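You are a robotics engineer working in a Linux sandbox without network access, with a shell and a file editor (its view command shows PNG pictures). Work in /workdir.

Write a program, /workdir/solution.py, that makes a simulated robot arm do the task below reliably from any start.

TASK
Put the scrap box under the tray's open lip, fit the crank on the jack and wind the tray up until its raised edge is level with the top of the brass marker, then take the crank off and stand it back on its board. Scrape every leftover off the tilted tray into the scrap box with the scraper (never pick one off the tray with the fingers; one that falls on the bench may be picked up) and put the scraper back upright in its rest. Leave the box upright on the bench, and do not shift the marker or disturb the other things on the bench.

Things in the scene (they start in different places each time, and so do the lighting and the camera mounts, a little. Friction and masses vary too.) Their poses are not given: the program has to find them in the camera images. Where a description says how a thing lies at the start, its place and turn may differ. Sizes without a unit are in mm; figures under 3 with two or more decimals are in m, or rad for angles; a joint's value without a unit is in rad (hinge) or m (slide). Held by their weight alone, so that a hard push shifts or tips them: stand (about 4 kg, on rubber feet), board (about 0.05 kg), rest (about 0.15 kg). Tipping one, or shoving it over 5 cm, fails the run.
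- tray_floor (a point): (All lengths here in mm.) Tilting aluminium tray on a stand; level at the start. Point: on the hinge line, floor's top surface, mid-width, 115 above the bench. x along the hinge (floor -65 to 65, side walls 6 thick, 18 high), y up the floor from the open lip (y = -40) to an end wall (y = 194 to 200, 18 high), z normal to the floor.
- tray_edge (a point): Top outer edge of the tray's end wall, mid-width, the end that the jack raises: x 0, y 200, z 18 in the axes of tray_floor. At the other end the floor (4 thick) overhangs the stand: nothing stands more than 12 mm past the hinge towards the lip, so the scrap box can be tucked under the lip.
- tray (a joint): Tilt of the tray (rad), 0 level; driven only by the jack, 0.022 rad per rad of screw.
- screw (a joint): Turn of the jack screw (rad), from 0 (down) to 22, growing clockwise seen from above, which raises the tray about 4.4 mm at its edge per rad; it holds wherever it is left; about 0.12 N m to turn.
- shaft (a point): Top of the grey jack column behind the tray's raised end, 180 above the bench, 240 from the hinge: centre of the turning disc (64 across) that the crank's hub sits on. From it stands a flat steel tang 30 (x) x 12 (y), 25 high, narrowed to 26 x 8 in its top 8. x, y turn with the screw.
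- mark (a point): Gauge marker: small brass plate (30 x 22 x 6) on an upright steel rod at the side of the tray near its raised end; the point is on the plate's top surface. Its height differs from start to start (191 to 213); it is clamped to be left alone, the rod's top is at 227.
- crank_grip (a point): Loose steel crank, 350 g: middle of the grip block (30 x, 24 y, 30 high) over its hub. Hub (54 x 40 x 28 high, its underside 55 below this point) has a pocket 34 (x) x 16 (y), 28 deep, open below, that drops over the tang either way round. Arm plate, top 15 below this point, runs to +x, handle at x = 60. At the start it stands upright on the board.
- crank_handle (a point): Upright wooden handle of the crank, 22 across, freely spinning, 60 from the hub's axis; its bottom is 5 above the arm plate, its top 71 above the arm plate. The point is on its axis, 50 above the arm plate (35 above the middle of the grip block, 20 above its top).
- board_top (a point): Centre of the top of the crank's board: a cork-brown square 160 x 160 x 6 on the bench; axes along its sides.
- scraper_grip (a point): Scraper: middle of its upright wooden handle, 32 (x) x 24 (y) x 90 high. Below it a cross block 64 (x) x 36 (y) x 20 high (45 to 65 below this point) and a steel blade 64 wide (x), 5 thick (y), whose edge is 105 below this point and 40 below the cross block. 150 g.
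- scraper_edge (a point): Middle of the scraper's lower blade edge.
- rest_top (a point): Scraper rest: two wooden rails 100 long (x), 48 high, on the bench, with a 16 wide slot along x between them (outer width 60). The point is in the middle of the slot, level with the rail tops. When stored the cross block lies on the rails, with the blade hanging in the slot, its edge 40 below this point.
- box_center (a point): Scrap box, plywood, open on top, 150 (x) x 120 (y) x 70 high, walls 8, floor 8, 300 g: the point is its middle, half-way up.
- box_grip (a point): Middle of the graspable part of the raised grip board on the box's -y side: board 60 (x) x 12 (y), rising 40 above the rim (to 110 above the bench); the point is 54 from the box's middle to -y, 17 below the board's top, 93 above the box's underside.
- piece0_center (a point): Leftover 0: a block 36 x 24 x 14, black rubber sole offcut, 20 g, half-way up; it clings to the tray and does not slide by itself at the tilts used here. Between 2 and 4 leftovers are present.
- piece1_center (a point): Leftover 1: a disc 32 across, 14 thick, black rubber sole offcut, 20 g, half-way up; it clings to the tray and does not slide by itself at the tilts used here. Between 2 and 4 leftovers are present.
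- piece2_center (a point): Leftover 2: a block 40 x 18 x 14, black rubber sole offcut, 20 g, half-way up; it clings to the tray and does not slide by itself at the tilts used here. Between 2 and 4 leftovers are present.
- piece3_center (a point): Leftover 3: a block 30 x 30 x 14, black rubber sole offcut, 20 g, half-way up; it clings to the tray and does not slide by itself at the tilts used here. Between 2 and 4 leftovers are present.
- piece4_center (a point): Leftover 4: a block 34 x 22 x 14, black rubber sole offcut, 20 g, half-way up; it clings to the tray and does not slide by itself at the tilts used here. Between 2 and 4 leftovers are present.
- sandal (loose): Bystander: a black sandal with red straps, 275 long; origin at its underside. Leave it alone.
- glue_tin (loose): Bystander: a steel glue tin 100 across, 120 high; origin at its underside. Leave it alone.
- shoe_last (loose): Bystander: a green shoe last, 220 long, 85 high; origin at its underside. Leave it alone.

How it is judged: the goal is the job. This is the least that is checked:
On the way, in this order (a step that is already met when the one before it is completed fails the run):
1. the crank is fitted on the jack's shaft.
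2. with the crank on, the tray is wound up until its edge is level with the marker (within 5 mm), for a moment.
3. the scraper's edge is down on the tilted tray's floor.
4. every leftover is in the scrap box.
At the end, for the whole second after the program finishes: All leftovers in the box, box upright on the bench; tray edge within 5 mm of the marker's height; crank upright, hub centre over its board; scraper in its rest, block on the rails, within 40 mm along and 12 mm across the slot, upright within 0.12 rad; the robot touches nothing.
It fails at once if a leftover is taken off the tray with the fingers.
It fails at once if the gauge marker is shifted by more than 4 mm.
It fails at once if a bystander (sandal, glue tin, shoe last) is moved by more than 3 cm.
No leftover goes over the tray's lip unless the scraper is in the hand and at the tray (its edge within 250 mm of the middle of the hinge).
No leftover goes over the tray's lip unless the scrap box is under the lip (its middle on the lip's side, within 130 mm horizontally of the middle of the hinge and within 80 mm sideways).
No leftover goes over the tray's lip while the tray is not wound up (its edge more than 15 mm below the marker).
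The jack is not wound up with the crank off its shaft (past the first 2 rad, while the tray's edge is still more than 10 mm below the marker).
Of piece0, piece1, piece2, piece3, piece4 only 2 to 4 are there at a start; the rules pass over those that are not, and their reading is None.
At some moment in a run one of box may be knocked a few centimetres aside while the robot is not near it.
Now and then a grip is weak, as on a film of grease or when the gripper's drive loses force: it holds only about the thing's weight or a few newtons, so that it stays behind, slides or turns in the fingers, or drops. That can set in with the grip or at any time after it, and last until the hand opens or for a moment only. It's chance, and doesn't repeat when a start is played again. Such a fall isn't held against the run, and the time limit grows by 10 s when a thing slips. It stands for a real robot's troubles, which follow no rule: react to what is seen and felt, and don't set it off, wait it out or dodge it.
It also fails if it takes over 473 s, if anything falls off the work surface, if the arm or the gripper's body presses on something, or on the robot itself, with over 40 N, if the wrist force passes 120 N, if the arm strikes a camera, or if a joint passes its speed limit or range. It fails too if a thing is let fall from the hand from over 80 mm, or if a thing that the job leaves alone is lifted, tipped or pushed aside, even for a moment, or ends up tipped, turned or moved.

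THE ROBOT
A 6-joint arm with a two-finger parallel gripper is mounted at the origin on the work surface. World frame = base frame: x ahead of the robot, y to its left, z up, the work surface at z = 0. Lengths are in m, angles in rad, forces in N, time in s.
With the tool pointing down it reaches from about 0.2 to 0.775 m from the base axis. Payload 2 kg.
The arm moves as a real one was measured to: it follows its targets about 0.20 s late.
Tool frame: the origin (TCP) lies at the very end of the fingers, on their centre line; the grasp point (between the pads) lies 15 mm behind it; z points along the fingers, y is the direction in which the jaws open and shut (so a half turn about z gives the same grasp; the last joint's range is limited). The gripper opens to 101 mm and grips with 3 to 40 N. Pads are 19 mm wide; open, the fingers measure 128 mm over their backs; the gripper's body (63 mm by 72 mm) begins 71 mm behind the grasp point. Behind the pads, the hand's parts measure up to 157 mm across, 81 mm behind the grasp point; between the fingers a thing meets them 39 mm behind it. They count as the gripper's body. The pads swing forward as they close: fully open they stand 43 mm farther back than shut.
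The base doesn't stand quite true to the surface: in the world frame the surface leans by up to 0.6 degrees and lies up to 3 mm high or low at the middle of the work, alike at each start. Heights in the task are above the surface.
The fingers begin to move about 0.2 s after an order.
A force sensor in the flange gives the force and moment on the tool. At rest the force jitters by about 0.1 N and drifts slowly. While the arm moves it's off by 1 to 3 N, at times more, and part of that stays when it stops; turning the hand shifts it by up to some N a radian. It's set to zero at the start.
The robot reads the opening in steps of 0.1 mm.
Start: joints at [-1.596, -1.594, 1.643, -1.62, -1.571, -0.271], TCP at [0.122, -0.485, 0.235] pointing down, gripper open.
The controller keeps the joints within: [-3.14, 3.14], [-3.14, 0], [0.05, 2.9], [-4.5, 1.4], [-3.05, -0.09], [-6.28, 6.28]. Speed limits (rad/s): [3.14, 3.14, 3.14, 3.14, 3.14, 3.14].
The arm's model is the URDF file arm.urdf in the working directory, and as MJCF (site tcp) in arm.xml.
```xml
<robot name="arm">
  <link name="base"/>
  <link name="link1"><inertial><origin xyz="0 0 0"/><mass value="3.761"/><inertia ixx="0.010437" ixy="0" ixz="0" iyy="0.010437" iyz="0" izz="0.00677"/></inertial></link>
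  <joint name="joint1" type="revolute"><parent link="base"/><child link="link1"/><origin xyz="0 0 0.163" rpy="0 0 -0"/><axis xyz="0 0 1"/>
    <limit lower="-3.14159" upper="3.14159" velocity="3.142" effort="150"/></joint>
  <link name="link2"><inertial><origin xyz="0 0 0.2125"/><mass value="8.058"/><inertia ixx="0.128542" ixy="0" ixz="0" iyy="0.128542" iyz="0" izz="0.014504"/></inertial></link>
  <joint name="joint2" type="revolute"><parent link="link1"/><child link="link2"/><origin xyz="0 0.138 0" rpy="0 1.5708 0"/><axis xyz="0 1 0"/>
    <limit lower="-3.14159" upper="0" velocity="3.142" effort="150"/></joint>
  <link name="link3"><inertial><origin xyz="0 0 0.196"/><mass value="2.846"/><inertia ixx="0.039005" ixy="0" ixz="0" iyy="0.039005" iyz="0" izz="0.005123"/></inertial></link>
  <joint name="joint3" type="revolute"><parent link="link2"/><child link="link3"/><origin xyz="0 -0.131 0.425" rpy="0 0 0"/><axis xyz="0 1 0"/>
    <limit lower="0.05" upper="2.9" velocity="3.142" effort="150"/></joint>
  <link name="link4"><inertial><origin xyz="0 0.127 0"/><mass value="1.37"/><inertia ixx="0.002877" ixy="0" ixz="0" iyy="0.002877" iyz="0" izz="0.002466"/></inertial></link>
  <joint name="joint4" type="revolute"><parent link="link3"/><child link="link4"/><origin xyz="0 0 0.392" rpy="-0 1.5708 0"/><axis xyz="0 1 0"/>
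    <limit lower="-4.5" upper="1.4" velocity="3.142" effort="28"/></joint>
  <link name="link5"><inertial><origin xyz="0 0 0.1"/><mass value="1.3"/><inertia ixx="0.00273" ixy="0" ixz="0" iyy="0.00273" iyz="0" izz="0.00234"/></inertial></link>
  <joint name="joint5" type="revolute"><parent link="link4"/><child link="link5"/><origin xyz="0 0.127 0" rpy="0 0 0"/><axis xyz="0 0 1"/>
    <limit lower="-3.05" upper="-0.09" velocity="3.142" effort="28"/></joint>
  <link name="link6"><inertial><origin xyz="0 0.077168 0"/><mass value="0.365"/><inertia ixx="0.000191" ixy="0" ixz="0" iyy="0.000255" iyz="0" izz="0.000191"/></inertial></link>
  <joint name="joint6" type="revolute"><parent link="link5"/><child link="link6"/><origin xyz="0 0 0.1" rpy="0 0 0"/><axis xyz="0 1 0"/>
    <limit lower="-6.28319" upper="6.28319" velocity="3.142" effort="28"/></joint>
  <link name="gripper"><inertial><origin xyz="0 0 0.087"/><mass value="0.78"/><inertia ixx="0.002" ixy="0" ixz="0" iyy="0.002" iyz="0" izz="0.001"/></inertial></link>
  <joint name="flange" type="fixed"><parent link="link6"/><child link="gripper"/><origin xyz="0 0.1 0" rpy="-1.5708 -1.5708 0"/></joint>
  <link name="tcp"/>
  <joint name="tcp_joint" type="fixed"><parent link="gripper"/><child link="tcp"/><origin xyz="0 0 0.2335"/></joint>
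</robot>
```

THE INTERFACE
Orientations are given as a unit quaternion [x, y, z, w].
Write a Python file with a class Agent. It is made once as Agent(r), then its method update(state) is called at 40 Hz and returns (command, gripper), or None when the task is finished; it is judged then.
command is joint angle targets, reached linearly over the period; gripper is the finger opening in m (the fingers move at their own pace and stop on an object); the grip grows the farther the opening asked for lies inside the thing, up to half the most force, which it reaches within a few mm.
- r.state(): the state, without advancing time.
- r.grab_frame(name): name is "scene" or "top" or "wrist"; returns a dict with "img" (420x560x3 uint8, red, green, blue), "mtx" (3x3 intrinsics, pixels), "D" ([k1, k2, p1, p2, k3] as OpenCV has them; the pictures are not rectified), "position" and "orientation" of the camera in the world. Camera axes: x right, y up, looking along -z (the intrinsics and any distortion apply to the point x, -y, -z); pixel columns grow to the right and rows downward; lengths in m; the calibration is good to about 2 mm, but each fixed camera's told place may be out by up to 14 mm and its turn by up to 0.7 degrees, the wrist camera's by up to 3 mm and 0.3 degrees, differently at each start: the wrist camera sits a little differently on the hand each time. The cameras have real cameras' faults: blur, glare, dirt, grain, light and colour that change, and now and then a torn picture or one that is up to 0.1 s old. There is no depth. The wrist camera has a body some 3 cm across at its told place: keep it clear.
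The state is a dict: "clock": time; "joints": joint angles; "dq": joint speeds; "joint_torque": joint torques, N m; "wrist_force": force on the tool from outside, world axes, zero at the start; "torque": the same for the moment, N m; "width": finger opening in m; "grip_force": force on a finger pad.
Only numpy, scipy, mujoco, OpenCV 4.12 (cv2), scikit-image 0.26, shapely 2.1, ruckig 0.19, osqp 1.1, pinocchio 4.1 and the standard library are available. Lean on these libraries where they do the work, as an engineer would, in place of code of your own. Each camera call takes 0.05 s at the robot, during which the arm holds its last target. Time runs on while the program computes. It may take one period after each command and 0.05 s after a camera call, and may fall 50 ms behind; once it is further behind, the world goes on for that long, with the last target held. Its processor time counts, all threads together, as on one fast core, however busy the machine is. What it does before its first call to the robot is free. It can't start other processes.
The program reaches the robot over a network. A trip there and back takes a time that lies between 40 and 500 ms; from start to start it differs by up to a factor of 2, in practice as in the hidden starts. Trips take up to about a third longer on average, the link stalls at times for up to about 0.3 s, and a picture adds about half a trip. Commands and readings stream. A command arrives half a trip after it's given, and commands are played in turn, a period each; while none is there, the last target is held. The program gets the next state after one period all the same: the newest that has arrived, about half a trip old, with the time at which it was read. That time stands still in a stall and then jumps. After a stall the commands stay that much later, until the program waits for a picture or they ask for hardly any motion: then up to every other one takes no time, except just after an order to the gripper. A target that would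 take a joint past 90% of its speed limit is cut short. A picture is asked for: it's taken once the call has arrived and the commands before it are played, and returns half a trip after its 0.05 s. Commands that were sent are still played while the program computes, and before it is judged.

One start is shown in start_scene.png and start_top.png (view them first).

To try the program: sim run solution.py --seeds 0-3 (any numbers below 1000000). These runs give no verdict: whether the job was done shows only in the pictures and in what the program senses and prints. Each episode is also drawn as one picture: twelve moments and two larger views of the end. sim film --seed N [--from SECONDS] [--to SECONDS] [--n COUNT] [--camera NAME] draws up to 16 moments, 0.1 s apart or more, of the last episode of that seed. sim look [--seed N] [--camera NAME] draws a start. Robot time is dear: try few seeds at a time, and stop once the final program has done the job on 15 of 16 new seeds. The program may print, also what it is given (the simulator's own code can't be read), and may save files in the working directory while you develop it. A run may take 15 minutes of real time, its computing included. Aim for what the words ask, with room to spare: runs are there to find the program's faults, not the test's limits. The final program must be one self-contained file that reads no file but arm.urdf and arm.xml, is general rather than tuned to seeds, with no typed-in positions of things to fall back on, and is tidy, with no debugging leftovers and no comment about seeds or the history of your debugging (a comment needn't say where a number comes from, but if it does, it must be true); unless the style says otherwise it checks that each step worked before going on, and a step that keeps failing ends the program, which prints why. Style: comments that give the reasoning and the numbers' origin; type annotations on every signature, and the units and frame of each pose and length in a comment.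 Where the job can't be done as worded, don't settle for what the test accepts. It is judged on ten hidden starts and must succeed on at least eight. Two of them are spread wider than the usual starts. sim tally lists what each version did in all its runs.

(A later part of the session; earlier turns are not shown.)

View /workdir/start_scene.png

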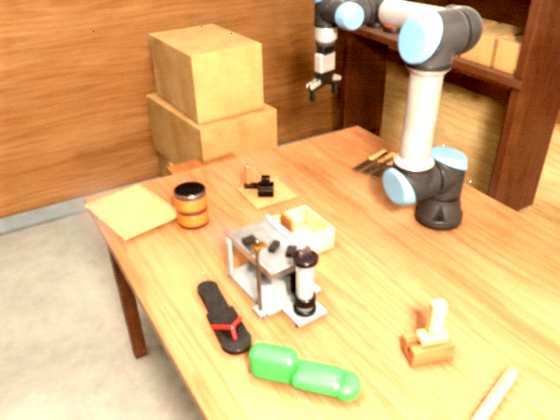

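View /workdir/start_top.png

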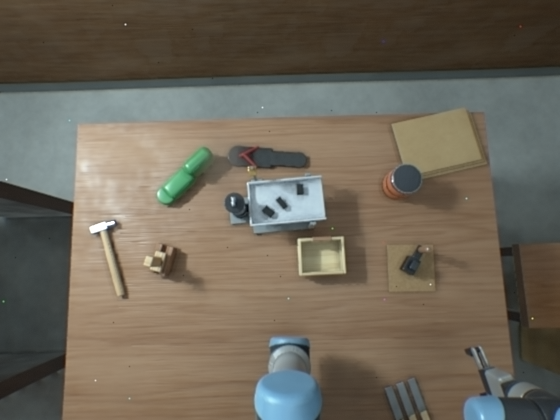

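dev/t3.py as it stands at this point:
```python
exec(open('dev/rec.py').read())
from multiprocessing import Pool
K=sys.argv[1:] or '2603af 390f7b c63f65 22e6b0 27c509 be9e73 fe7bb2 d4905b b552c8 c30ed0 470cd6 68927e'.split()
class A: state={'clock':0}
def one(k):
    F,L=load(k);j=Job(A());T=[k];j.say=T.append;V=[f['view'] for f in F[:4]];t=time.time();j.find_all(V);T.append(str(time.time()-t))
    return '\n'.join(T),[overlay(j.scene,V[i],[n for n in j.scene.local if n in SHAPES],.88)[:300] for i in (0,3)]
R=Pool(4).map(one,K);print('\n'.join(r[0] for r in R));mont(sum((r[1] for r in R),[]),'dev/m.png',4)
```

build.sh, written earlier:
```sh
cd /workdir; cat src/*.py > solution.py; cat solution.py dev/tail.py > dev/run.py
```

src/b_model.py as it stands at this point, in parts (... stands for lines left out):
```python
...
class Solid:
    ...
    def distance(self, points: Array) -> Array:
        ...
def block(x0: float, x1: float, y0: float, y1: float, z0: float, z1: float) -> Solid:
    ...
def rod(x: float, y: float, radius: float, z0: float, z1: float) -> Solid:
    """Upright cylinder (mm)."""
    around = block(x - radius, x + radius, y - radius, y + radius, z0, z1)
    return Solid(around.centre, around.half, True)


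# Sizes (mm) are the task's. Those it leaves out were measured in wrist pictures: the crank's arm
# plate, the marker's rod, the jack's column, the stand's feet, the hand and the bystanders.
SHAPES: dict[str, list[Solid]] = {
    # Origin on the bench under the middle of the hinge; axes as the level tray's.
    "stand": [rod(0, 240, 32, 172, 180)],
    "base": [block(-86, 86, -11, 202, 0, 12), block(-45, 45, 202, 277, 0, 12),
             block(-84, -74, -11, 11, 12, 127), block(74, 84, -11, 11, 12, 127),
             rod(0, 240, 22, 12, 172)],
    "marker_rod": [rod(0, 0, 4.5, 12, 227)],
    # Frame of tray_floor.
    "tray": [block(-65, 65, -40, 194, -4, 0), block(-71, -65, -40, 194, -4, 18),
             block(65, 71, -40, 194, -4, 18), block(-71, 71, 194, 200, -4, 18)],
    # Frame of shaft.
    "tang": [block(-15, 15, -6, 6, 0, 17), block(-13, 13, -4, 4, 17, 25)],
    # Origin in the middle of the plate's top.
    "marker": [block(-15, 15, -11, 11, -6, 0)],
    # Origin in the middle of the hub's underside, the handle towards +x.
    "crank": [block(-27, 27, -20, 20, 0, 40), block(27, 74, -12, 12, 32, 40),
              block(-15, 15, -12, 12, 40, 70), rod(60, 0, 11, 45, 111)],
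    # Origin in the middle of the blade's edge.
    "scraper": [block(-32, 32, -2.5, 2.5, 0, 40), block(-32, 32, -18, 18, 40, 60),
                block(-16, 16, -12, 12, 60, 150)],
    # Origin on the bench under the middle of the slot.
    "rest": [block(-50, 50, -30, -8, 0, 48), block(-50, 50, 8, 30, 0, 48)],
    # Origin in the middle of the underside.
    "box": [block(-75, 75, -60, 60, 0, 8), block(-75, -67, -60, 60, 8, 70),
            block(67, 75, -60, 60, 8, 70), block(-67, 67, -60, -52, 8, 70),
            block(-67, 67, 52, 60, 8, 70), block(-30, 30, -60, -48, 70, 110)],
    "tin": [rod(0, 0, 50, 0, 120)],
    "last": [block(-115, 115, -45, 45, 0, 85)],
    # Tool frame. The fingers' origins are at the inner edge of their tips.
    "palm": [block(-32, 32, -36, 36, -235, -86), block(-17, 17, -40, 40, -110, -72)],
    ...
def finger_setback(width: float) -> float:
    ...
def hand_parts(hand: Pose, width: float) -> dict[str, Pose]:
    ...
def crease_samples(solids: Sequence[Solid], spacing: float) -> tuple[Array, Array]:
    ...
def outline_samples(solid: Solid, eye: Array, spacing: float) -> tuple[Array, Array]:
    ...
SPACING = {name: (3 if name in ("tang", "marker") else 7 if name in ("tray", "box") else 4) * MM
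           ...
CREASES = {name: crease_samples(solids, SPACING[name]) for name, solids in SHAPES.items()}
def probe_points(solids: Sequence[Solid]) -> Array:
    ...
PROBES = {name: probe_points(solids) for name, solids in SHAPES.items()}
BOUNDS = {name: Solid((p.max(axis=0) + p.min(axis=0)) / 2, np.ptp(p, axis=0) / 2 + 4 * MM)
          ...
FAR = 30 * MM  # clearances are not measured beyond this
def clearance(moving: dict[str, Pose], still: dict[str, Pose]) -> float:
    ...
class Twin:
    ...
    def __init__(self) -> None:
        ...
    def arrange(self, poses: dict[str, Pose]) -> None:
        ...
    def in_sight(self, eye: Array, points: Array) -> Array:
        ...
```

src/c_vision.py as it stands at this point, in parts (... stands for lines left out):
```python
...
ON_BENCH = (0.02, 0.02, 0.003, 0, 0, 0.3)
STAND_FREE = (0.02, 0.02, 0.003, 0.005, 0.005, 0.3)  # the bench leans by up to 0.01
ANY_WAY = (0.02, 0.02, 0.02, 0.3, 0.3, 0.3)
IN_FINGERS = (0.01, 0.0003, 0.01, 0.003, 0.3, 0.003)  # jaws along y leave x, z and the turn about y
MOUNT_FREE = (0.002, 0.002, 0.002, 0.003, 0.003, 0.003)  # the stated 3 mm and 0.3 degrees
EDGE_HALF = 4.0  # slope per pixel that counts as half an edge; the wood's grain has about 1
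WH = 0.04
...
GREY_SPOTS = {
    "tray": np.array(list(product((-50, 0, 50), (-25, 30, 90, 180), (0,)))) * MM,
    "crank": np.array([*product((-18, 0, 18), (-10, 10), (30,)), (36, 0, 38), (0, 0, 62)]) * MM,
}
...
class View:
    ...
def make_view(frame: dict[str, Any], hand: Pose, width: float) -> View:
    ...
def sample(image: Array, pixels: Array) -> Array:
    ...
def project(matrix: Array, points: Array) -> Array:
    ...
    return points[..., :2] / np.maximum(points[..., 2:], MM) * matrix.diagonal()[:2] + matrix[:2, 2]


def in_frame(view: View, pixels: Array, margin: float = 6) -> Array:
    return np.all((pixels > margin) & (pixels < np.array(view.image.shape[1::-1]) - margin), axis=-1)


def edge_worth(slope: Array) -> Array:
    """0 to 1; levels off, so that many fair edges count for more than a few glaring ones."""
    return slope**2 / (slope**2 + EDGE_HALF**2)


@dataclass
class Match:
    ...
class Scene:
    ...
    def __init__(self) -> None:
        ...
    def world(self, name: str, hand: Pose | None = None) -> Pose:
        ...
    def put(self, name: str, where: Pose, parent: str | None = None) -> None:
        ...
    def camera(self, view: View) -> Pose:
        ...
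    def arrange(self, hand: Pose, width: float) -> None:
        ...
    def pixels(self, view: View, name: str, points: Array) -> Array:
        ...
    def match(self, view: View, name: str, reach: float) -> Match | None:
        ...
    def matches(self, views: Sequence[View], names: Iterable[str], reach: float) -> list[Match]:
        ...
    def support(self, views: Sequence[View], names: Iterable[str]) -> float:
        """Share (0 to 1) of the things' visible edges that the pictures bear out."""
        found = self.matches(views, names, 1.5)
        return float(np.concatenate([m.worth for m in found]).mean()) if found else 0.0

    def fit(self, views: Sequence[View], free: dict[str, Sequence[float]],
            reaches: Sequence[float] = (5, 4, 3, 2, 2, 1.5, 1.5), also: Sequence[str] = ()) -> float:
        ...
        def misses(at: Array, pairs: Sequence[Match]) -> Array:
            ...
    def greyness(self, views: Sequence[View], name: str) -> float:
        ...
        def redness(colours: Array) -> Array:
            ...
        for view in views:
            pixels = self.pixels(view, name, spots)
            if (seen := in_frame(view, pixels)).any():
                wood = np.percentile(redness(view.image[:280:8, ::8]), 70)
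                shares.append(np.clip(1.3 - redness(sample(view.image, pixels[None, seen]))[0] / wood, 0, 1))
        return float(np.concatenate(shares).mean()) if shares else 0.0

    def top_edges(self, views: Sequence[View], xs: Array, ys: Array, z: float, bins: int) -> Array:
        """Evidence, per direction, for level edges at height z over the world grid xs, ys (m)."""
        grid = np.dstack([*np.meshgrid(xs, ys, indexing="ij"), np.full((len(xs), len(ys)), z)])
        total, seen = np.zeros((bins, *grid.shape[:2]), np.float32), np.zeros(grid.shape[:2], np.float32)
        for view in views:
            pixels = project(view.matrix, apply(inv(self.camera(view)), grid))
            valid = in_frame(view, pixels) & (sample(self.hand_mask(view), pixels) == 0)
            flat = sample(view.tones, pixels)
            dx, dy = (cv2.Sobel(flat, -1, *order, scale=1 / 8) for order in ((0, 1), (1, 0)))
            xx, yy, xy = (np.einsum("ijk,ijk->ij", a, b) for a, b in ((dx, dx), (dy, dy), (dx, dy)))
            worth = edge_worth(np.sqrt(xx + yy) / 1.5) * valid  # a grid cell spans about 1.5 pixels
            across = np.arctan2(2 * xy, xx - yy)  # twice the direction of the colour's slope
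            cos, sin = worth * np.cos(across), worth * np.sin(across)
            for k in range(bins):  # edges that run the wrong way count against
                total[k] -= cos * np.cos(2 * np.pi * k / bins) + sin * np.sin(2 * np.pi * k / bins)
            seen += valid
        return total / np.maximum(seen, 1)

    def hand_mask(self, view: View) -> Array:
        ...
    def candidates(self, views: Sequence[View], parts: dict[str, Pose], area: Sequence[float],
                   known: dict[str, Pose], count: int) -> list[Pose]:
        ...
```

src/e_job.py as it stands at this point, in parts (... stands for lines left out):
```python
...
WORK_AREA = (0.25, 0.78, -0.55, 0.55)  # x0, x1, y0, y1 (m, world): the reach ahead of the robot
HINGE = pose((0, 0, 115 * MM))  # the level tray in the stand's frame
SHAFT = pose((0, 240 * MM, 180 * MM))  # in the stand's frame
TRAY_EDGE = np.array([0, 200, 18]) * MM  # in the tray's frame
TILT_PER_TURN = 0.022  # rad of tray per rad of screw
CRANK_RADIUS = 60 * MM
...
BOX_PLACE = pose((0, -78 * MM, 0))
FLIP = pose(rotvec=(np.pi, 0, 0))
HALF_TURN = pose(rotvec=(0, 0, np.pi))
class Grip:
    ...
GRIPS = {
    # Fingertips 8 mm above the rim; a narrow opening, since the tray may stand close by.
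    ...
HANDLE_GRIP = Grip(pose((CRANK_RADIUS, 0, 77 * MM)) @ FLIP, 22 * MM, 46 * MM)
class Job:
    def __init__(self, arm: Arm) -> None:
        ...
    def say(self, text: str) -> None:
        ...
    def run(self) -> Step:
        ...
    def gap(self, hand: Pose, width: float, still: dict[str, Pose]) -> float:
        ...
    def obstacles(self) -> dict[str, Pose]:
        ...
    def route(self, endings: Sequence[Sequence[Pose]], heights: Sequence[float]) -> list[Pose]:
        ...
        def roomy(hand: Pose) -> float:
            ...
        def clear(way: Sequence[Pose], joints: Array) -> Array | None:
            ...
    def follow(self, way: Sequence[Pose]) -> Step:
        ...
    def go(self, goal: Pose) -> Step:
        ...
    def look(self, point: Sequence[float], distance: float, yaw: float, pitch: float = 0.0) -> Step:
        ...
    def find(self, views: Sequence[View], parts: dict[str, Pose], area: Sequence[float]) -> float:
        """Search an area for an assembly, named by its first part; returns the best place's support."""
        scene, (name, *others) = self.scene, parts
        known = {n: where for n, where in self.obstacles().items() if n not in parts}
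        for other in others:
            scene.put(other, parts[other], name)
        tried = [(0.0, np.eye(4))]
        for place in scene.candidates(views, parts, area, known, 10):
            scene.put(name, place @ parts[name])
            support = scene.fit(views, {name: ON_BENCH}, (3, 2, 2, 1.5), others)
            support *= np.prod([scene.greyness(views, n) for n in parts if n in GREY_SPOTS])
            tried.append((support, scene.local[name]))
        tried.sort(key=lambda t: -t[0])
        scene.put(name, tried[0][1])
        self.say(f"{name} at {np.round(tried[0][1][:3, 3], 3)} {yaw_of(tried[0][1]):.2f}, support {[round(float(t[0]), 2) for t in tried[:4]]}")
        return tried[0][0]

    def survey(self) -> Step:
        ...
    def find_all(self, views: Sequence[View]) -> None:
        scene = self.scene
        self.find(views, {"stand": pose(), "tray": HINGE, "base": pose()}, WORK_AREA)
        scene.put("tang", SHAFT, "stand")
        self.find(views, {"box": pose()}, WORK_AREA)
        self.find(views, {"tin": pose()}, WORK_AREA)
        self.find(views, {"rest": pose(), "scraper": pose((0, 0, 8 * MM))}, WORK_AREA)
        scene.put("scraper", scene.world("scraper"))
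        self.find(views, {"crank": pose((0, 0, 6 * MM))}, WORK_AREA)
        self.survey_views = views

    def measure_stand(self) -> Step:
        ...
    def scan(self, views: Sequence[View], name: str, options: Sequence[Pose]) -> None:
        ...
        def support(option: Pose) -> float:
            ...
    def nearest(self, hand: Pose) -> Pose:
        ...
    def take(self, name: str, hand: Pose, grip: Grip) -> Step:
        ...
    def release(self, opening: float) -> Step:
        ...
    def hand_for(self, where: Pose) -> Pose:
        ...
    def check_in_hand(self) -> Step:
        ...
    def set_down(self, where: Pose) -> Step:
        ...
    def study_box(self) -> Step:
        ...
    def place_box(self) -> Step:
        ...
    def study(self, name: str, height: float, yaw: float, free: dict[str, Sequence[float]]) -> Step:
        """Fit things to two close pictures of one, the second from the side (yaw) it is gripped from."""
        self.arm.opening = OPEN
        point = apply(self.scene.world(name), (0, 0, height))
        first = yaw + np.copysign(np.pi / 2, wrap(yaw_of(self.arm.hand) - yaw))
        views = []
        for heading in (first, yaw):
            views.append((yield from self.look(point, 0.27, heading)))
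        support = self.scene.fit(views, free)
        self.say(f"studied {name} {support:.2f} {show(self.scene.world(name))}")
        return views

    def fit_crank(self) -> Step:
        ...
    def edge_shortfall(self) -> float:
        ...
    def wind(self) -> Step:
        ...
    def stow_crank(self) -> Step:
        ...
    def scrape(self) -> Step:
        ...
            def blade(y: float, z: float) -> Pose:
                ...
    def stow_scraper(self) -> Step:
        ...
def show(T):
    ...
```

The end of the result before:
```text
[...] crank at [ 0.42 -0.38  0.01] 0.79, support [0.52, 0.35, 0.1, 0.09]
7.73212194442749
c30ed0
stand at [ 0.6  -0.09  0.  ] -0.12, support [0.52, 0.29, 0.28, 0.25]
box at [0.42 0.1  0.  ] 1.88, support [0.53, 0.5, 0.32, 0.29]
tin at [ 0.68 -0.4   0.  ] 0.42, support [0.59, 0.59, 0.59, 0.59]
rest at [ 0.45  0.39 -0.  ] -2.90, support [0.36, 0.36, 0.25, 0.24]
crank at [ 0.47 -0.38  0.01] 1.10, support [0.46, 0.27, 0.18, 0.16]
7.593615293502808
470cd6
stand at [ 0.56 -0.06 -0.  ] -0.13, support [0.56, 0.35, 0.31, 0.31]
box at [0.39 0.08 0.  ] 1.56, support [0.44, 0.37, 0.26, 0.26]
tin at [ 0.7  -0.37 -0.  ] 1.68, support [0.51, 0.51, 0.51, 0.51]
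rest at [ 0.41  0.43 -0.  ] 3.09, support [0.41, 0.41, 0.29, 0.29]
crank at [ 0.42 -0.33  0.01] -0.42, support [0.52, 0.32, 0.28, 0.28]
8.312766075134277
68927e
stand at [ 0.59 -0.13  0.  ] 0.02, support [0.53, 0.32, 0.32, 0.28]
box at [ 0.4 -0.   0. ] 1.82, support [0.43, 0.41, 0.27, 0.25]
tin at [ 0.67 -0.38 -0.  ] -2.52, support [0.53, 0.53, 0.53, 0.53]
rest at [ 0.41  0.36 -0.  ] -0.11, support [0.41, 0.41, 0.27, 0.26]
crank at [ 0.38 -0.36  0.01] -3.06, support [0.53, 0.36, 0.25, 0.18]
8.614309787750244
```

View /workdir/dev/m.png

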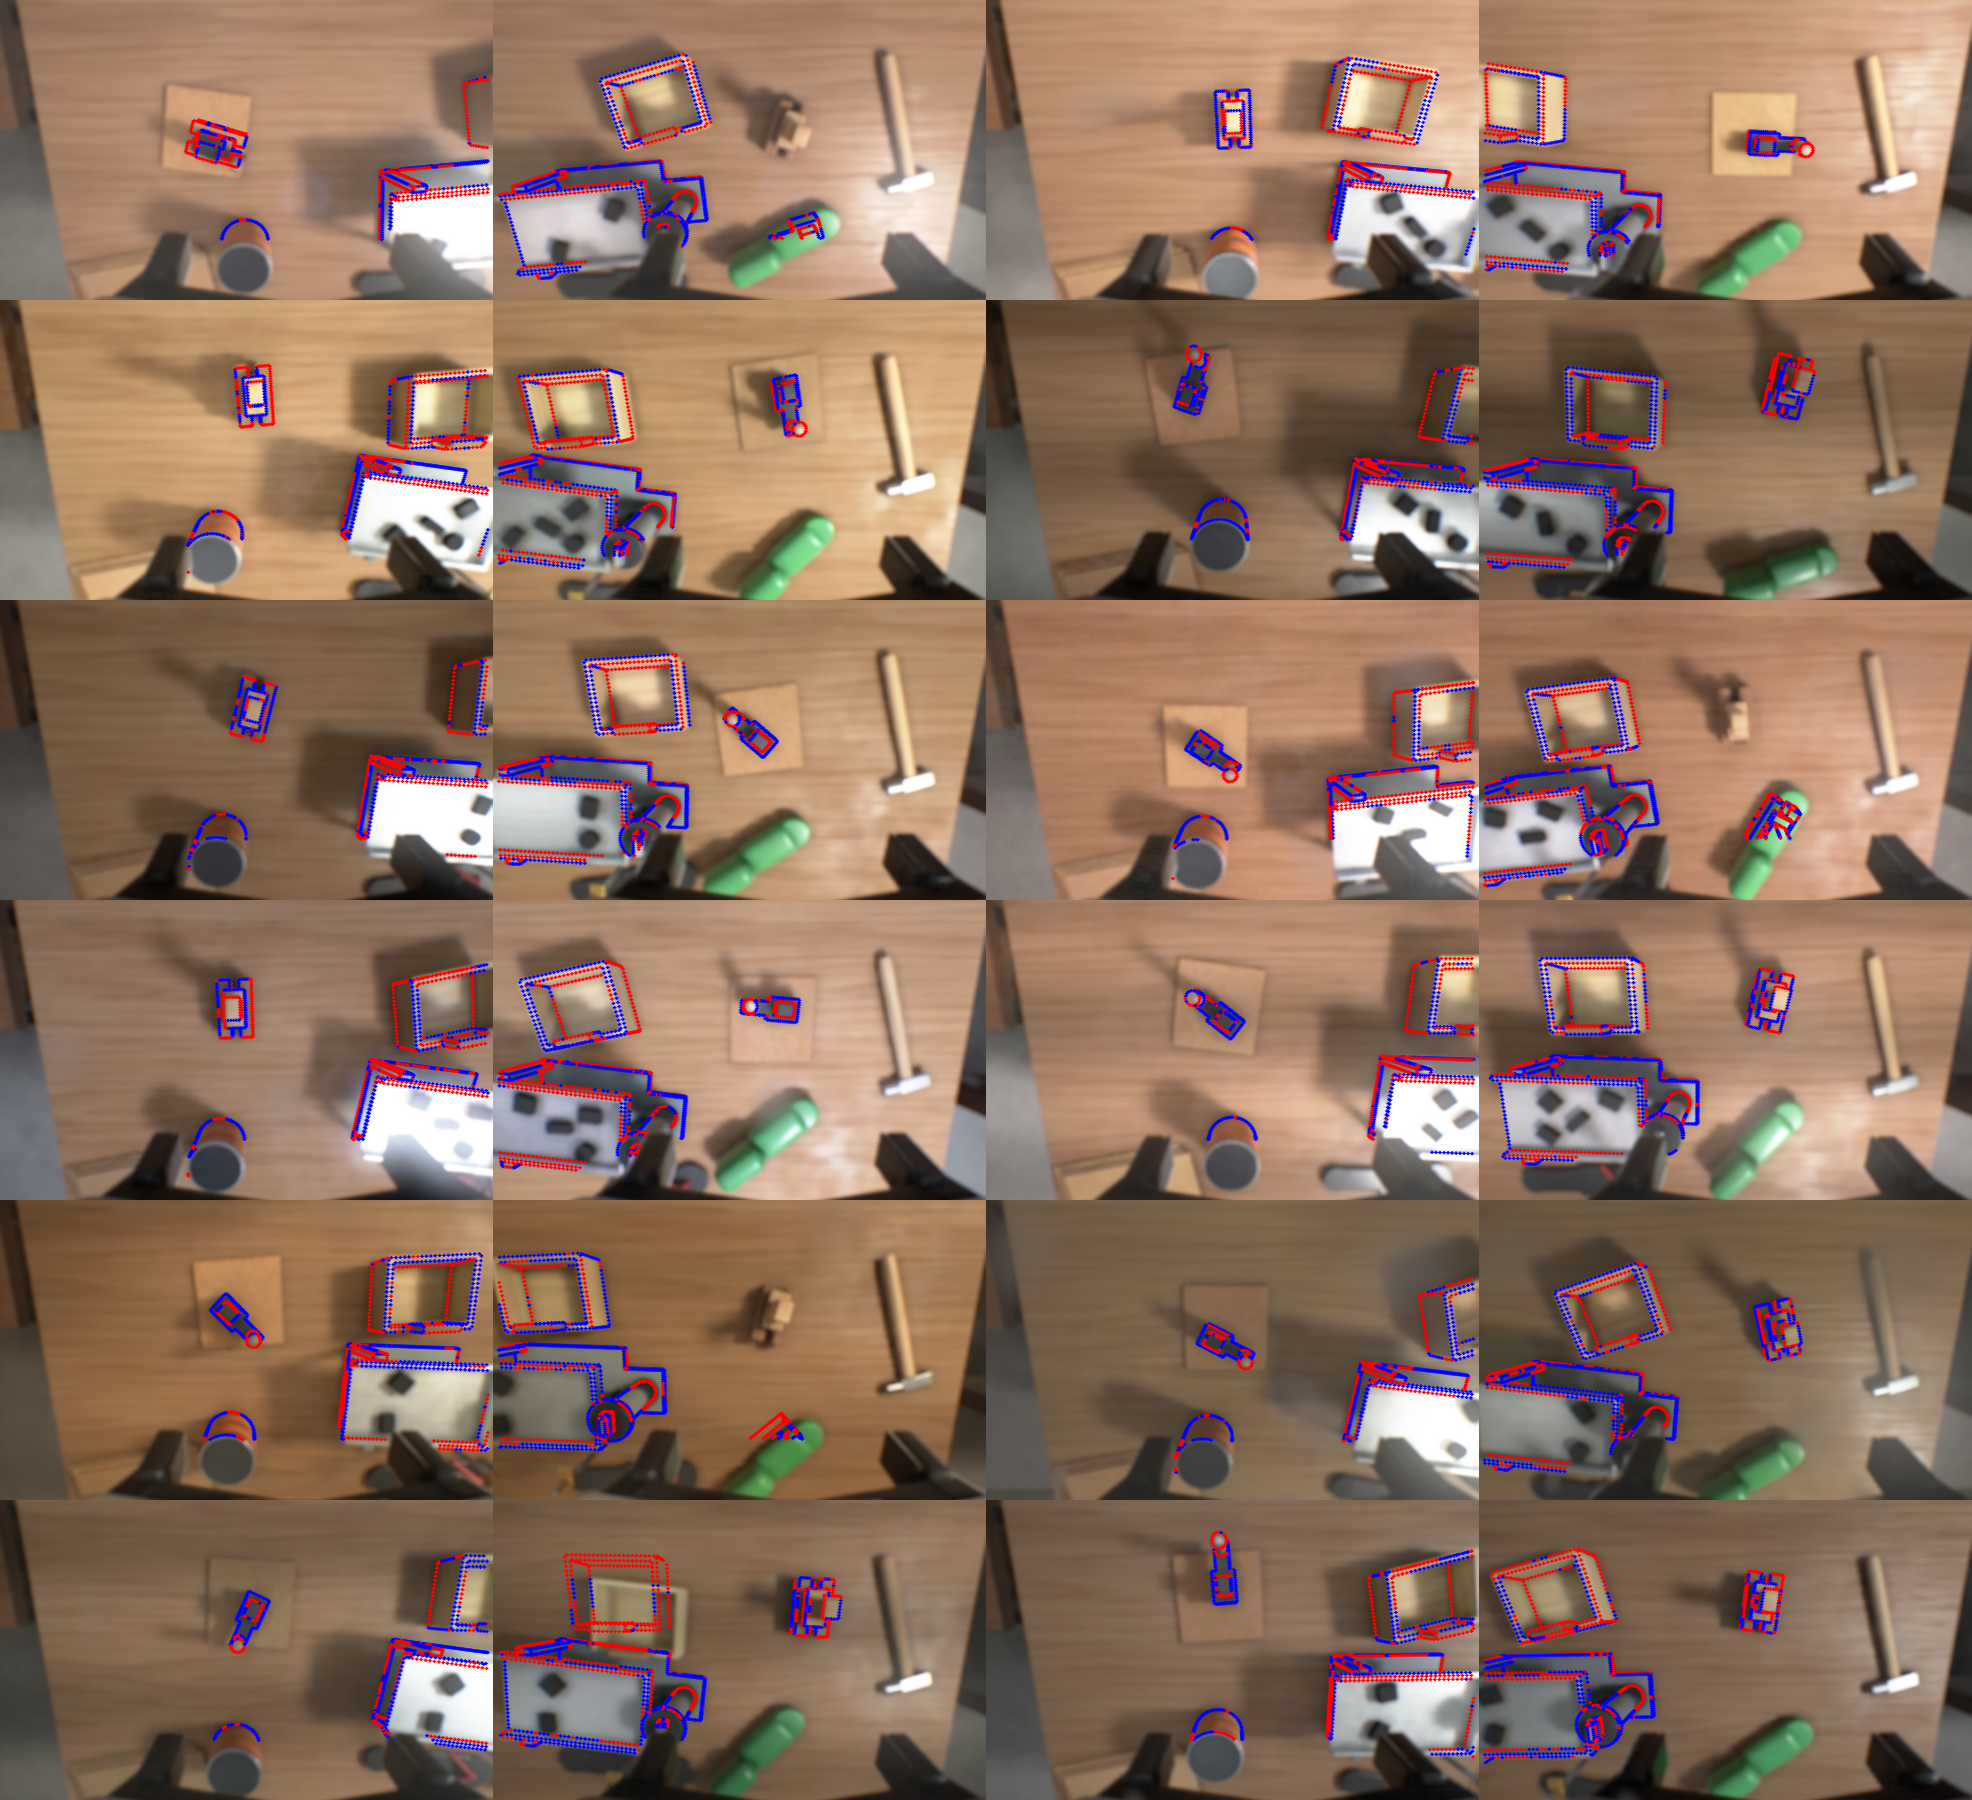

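```bash
cd /workdir; python - <<'E'
p='src/b_model.py';s=open(p).read()
s=s.replace(", block(-17, 17, -40, 40, -110, -72)]","]")
open(p,'w').write(s)
p='src/c_vision.py';s=open(p).read()
s=s.replace('''    def top_edges''','''    def green_thing(self, views: Sequence[View]) -> Pose | None:
        """The shoe last's pose on the bench, from the only green in the scene."""
        grid = np.mgrid[0.2:0.95:0.004, -0.7:0.7:0.004, 0.04:0.041].reshape(3, 188, -1).transpose(1, 2, 0)
        votes = np.zeros(grid.shape[:2])
        for view in views:
            pixels = project(view.matrix, apply(inv(self.camera(view)), grid))
            red, green, blue = sample(view.image, pixels).transpose(2, 0, 1)
            seen = in_frame(view, pixels) & (sample(self.hand_mask(view), pixels) == 0)
            votes += seen * np.where(green > 1.12 * np.maximum(red, blue) + 4, 1.0, -0.9)
        count, labels, stats, _ = cv2.connectedComponentsWithStats((votes > 0).astype(np.uint8))
        if count < 2:
            return None
        points = grid[labels == 1 + stats[1:, cv2.CC_STAT_AREA].argmax()][:, :2]
        if len(points) < 100:
            return None
        along = np.linalg.svd(points - points.mean(axis=0), full_matrices=False)[2][0]
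        return pose((*points.mean(axis=0), 0), (0, 0, np.arctan2(along[1], along[0])))

    def top_edges''')
s=s.replace('''        grid = np.mgrid[0.2:0.95:0.004, -0.7:0.7:0.004, 0.04:0.041].reshape(3, 188, -1).transpose(1, 2, 0)
''','''        grid = level_grid(np.arange(0.2, 0.95, 4 * MM), np.arange(-0.7, 0.7, 4 * MM), 40 * MM)
''').replace('''np.dstack([*np.meshgrid(xs, ys, indexing="ij"), np.full((len(xs), len(ys)), z)])''','level_grid(xs, ys, z)')
s=s.replace('''def edge_worth''','''def level_grid(xs: Array, ys: Array, z: float) -> Array:
    """Points (m) of a grid at one height, indexed by x, then y."""
    return np.dstack([*np.meshgrid(xs, ys, indexing="ij"), np.full((len(xs), len(ys)), z)])


def edge_worth''')
s=s.replace('''        return float(np.concatenate([m.worth for m in found]).mean()) if found else 0.0''','''        worth = np.concatenate([[], *(m.worth for m in found)])
        return float(worth.sum() / (len(worth) + 25))  # a few samples in sight prove little''')
open(p,'w').write(s)
p='src/e_job.py';s=open(p).read()
s=s.replace('''            support = scene.fit(views, {name: ON_BENCH}, (3, 2, 2, 1.5), others)
''','''            scene.local.update({n: parts[n] for n in others})
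            free = {name: ON_BENCH} | {n: LOOSE.get(n, (0,) * 6) for n in others}
            support = scene.fit(views, free, (3, 2, 2, 1.5))
''').replace("tried.append((support, scene.local[name]))","tried.append((support, scene.local[name], {n: scene.local[n] for n in others}))").replace("tried = [(0.0, np.eye(4))]","tried = [(0.0, np.eye(4), {})]").replace("        scene.put(name, tried[0][1])\n","        scene.put(name, tried[0][1])\n        scene.local.update(tried[0][2])\n")
s=s.replace("FLIP = ",'LOOSE = {"scraper": (0.01, 0.002, 0, 0, 0, 0.03)}\nFLIP = ',1)
s=s.replace('''        self.find(views, {"crank": pose((0, 0, 6 * MM))}, WORK_AREA)
''','').replace('''        self.find(views, {"rest"''','''        if (last := scene.green_thing(views)) is not None:
            scene.put("last", last)
        self.find(views, {"crank": pose((0, 0, 6 * MM))}, WORK_AREA)
        self.find(views, {"rest"''')
open(p,'w').write(s)
E
sh dev/build.sh; OMP_NUM_THREADS=1 python dev/t3.py | grep -E "rest|crank"
```

View /workdir/dev/m.png

```text
crank at [ 0.48 -0.42  0.01] 1.18, support [0.47, 0.26, 0.16, 0.15]
rest at [0.46 0.39 0.  ] 2.85, support [0.36, 0.36, 0.33, 0.2]
crank at [0.48 0.37 0.  ] 1.53, support [0.55, 0.33, 0.32, 0.17]
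rest at [ 0.44 -0.34 -0.  ] -3.10, support [0.44, 0.44, 0.21, 0.2]
crank at [0.39 0.38 0.  ] 0.19, support [0.51, 0.15, 0.12, 0.1]
rest at [ 0.39 -0.33 -0.  ] -3.04, support [0.34, 0.33, 0.3, 0.3]
crank at [ 0.39 -0.42  0.01] 2.81, support [0.45, 0.26, 0.13, 0.12]
rest at [ 0.38  0.41 -0.  ] 2.92, support [0.39, 0.39, 0.28, 0.19]
crank at [0.47 0.33 0.01] -2.27, support [0.49, 0.31, 0.27, 0.26]
rest at [ 0.42 -0.33 -0.  ] -0.24, support [0.41, 0.4, 0.23, 0.17]
crank at [ 0.49 -0.4   0.01] 0.97, support [0.48, 0.33, 0.21, 0.14]
rest at [ 0.44  0.32 -0.  ] -3.05, support [0.33, 0.2, 0.2, 0.19]
crank at [0.42 0.37 0.01] -1.65, support [0.44, 0.27, 0.23, 0.16]
rest at [ 0.42 -0.36 -0.  ] 0.03, support [0.39, 0.39, 0.16, 0.16]
crank at [ 0.44 -0.36  0.01] -2.23, support [0.48, 0.28, 0.25, 0.23]
rest at [ 0.4   0.37 -0.  ] 2.94, support [0.45, 0.45, 0.28, 0.28]
crank at [ 0.42 -0.38  0.01] 0.79, support [0.5, 0.33, 0.1, 0.08]
rest at [ 0.42  0.33 -0.  ] -0.44, support [0.27, 0.26, 0.26, 0.25]
crank at [ 0.47 -0.38  0.01] 1.10, support [0.44, 0.25, 0.15, 0.14]
rest at [0.45 0.39 0.  ] -2.89, support [0.36, 0.36, 0.22, 0.16]
crank at [ 0.42 -0.33  0.01] -0.42, support [0.49, 0.26, 0.21, 0.19]
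rest at [ 0.41  0.43 -0.  ] -0.05, support [0.45, 0.45, 0.38, 0.33]
crank at [ 0.38 -0.36  0.01] -3.06, support [0.49, 0.28, 0.1, 0.07]
rest at [ 0.41  0.36 -0.  ] 3.03, support [0.41, 0.41, 0.32, 0.32]
```

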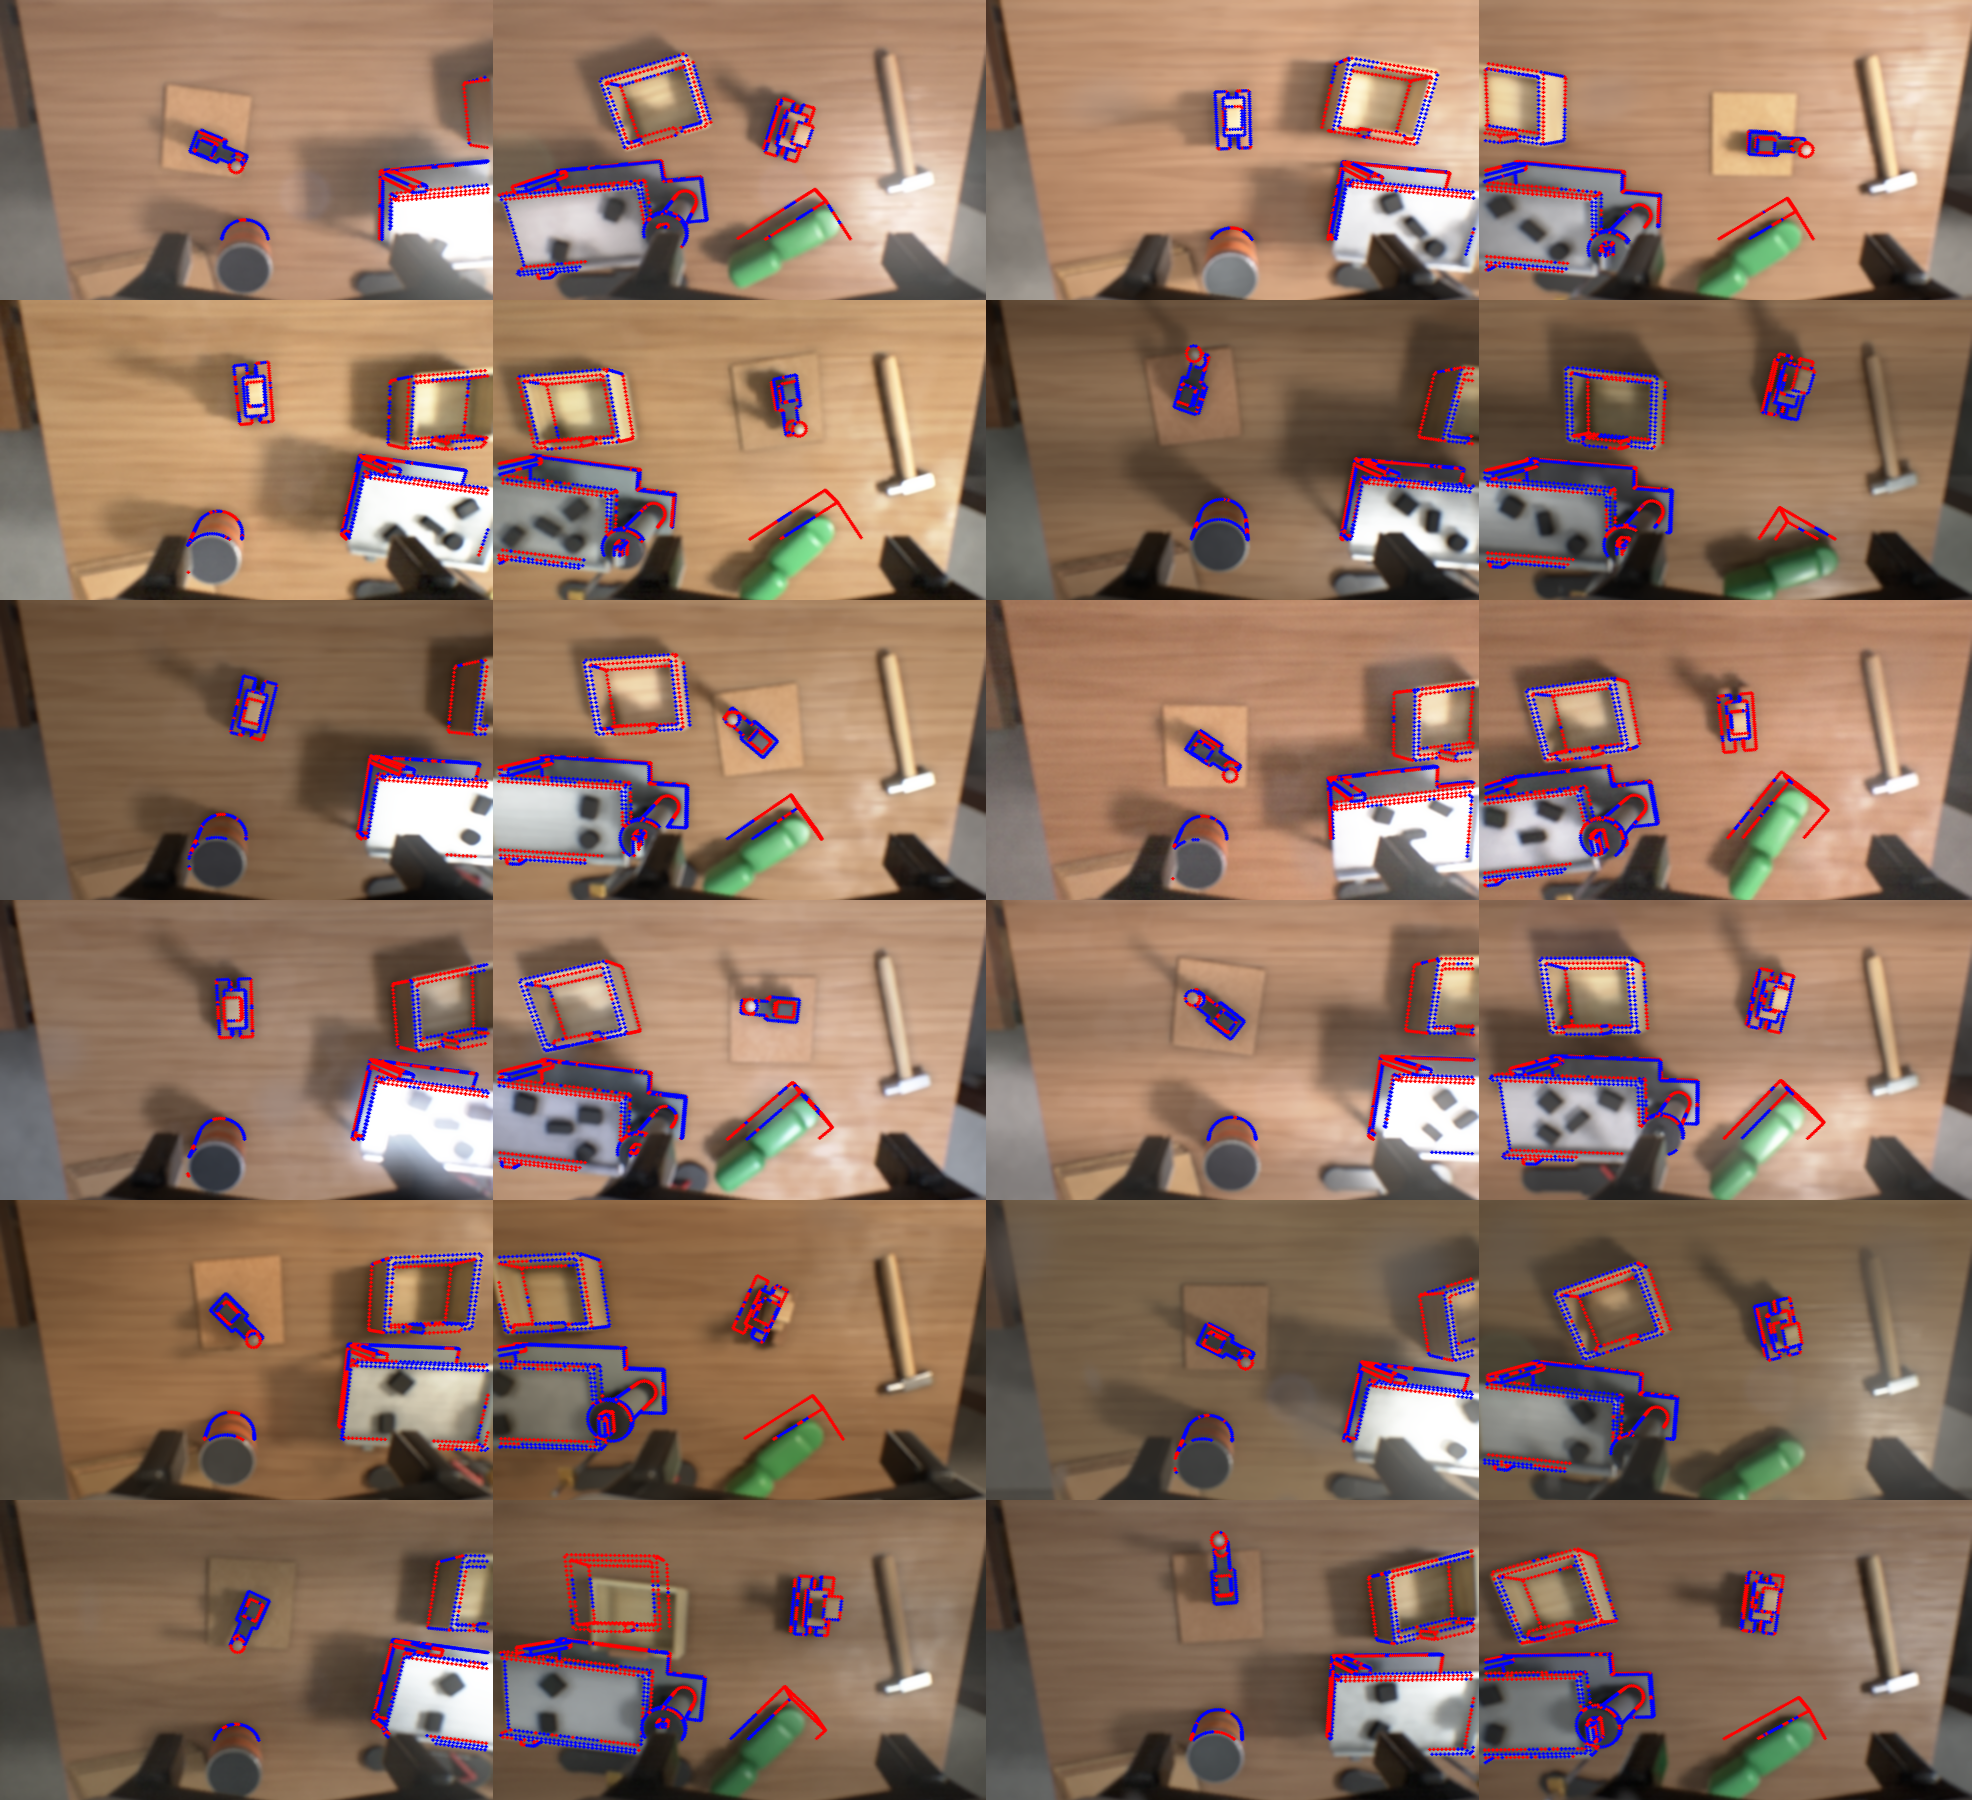

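```bash
cd /workdir; python - <<'E'
p='src/c_vision.py';s=open(p).read()
a=s.index("        votes = np.zeros(grid");b=s.index("        points = grid[labels")
s=s[:a]+'''        total, seen = np.zeros(grid.shape[:2]), np.zeros(grid.shape[:2])
        for view in views:
            pixels = project(view.matrix, apply(inv(self.camera(view)), grid))
            red, green, blue = sample(view.image, pixels).transpose(2, 0, 1)
            valid = in_frame(view, pixels) & (sample(self.hand_mask(view), pixels) == 0)
            total += valid * (green - np.maximum(red, blue)) / (green + 10)
            seen += valid
        greenness = cv2.blur(total / np.maximum(seen, 1), (3, 3))
        green_parts = greenness > max(0.03, 0.45 * greenness.max())
        count, labels, stats, _ = cv2.connectedComponentsWithStats(green_parts.astype(np.uint8))
        if count < 2:
            return None
'''+s[b:]
open(p,'w').write(s)
p='src/e_job.py';s=open(p).read()
s=s.replace('''        support = self.scene.fit(views, free)
''','''        if name == "scraper":
            x, y = point[:2]
            area = (x - 0.04, x + 0.04, y - 0.04, y + 0.04)
            del self.scene.local["rest"]
            self.find(views, {"scraper": pose((0, 0, 8 * MM))}, area)
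            self.find(views, {"rest": pose()}, area)
        support = self.scene.fit(views, free)
        if name == "scraper":
            self.say(f"scraper in rest {show(inv(self.scene.world('rest')) @ self.scene.world('scraper'))}")
''')
open(p,'w').write(s)
E
sh dev/build.sh; time sim run dev/run.py --seeds 1
```

```text
seed 1: ran (179.22 s, 8.33 s of it while the program computed)
  peaks (forces smoothed over 0.04 s; joint_speed as a share of its limit): {'wrist_N': 26.54, 'joint_speed': 0.6}
  printed:
    REC dev/rec/4dfd5d.pkl
    [ 10.2 s] stand at [ 0.628 -0.085 -0.001] 0.15, support [0.49, 0.29, 0.29, 0.27]
    [ 10.2 s] box at [0.427 0.048 0.001] 1.75, support [0.46, 0.43, 0.3, 0.29]
    [ 10.2 s] tin at [ 0.697 -0.403 -0.001] -2.10, support [0.5, 0.5, 0.5, 0.5]
    [ 10.2 s] crank at [ 0.39  -0.402  0.007] -0.57, support [0.48, 0.34, 0.22, 0.17]
    [ 10.2 s] rest at [ 0.431  0.42  -0.002] -0.10, support [0.47, 0.47, 0.34, 0.32]
    [ 25.2 s] stand 0.57 [624.9, -83.9, 0.8, -0.3, 0.1, 7.7] mount [1.2, -0.1, -1.6, 0.2, 0.1, 0.5] tang [0.4, 240.0, 180.0, 0.0, 0.0, -1.8] marker 0.58 [86.6, 175.2, 197.9, 0.0, 0.0, 0.0]
    [ 28.1 s] box at [0.426 0.051 0.003] 1.74, support [0.46, 0.38, 0.34, 0.29]
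    [ 28.1 s] box off [-179.6, 237.9, 2.9, 0.1, -0.3, 92.2]
    [ 31.5 s] took box w 0.0116 f 18.0
    [ 40.2 s] set down True at 1.5
    [ 43.8 s] box at [ 0.607 -0.198  0.001] 0.11, support [0.42, 0.41, 0.18, 0.17]
    [ 43.8 s] box off [-32.8, -32.7, -0.4, 0.3, -0.1, -1.3]
    [ 47.2 s] took box w 0.0116 f 18.8
    [ 52.7 s] set down True at -0.4
    [ 56.0 s] box at [ 0.63  -0.16   0.009] 0.13, support [0.31, 0.22, 0.22, 0.2]
    [ 56.0 s] box off [-5.2, 2.1, 7.9, 0.3, -0.1, -0.3]
    [ 61.3 s] studied crank 0.56 [387.1, -397.2, 8.4, 0.0, 0.0, -34.1]
    [ 64.3 s] took crank w 0.0235 f 18.3
    [ 66.0 s] in hand crank 0.44 0.49 [-1.2, 0.1, -0.8, -0.0, 0.8, 0.0]
    [ 71.1 s] in hand crank 0.38 0.52 [-2.6, 0.3, -0.0, -0.1, 1.6, 0.1]
    [ 77.5 s] insert hit False 5.0
    [ 80.3 s] set down True at 0.7
    [ 84.7 s] winding 15.40
    [ 99.6 s] wound
    [107.2 s] tray 0.57 short -0.7 crank [0.2, -0.1, 0.2, -0.0, 0.0, -162.4]
    [107.2 s] marker [86.5, 175.1, 197.6, 0.0, 0.0, 0.0]
    [111.7 s] studied crank 0.50 [593.8, 155.1, 180.8, -0.1, -0.3, -154.3]
    [114.8 s] took crank w 0.0235 f 18.4
    [118.7 s] off False
    [119.8 s] in hand crank 0.38 0.44 [-0.0, 0.2, 0.4, -0.1, -0.3, 0.0]
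    [127.4 s] set down True at 1.4
    [131.4 s] box at [ 0.629 -0.169  0.003] 0.13, support [0.3, 0.24, 0.21, 0.2]
    [131.4 s] box off [-6.9, -6.8, 1.9, 0.3, -0.1, -0.4]
    [134.9 s] took box w 0.0114 f 18.8
    [140.0 s] set down True at 2.0
    [143.5 s] box at [ 0.645 -0.168  0.003] 0.13, support [0.35, 0.26, 0.23, 0.22]
    [143.5 s] box off [8.6, -7.9, 1.9, 0.3, -0.1, -0.0]
    [146.8 s] took box w 0.0114 f 18.9
    [151.9 s] set down True at 2.1
    [155.3 s] box at [ 0.629 -0.169  0.002] 0.13, support [0.31, 0.25, 0.24, 0.21]
    [155.3 s] box off [-7.5, -6.8, 1.4, 0.3, -0.1, -0.3]
    [158.3 s] took box w 0.0114 f 19.0
    [163.7 s] set down True at 1.6
    [167.1 s] box at [ 0.645 -0.168  0.002] 0.13, support [0.33, 0.26, 0.22, 0.22]
    [167.1 s] box off [8.4, -7.7, 1.3, 0.3, -0.1, -0.1]
    [170.5 s] took box w 0.0114 f 18.9
    [175.8 s] set down True at 1.5
    [177.4 s] stopped: the box would not stay under the lip
seed 1 drawn, picture: /workdir/pics/film_17_1.png
1 run

real	3m36.329s
user	0m0.043s
sys	0m0.004s
```

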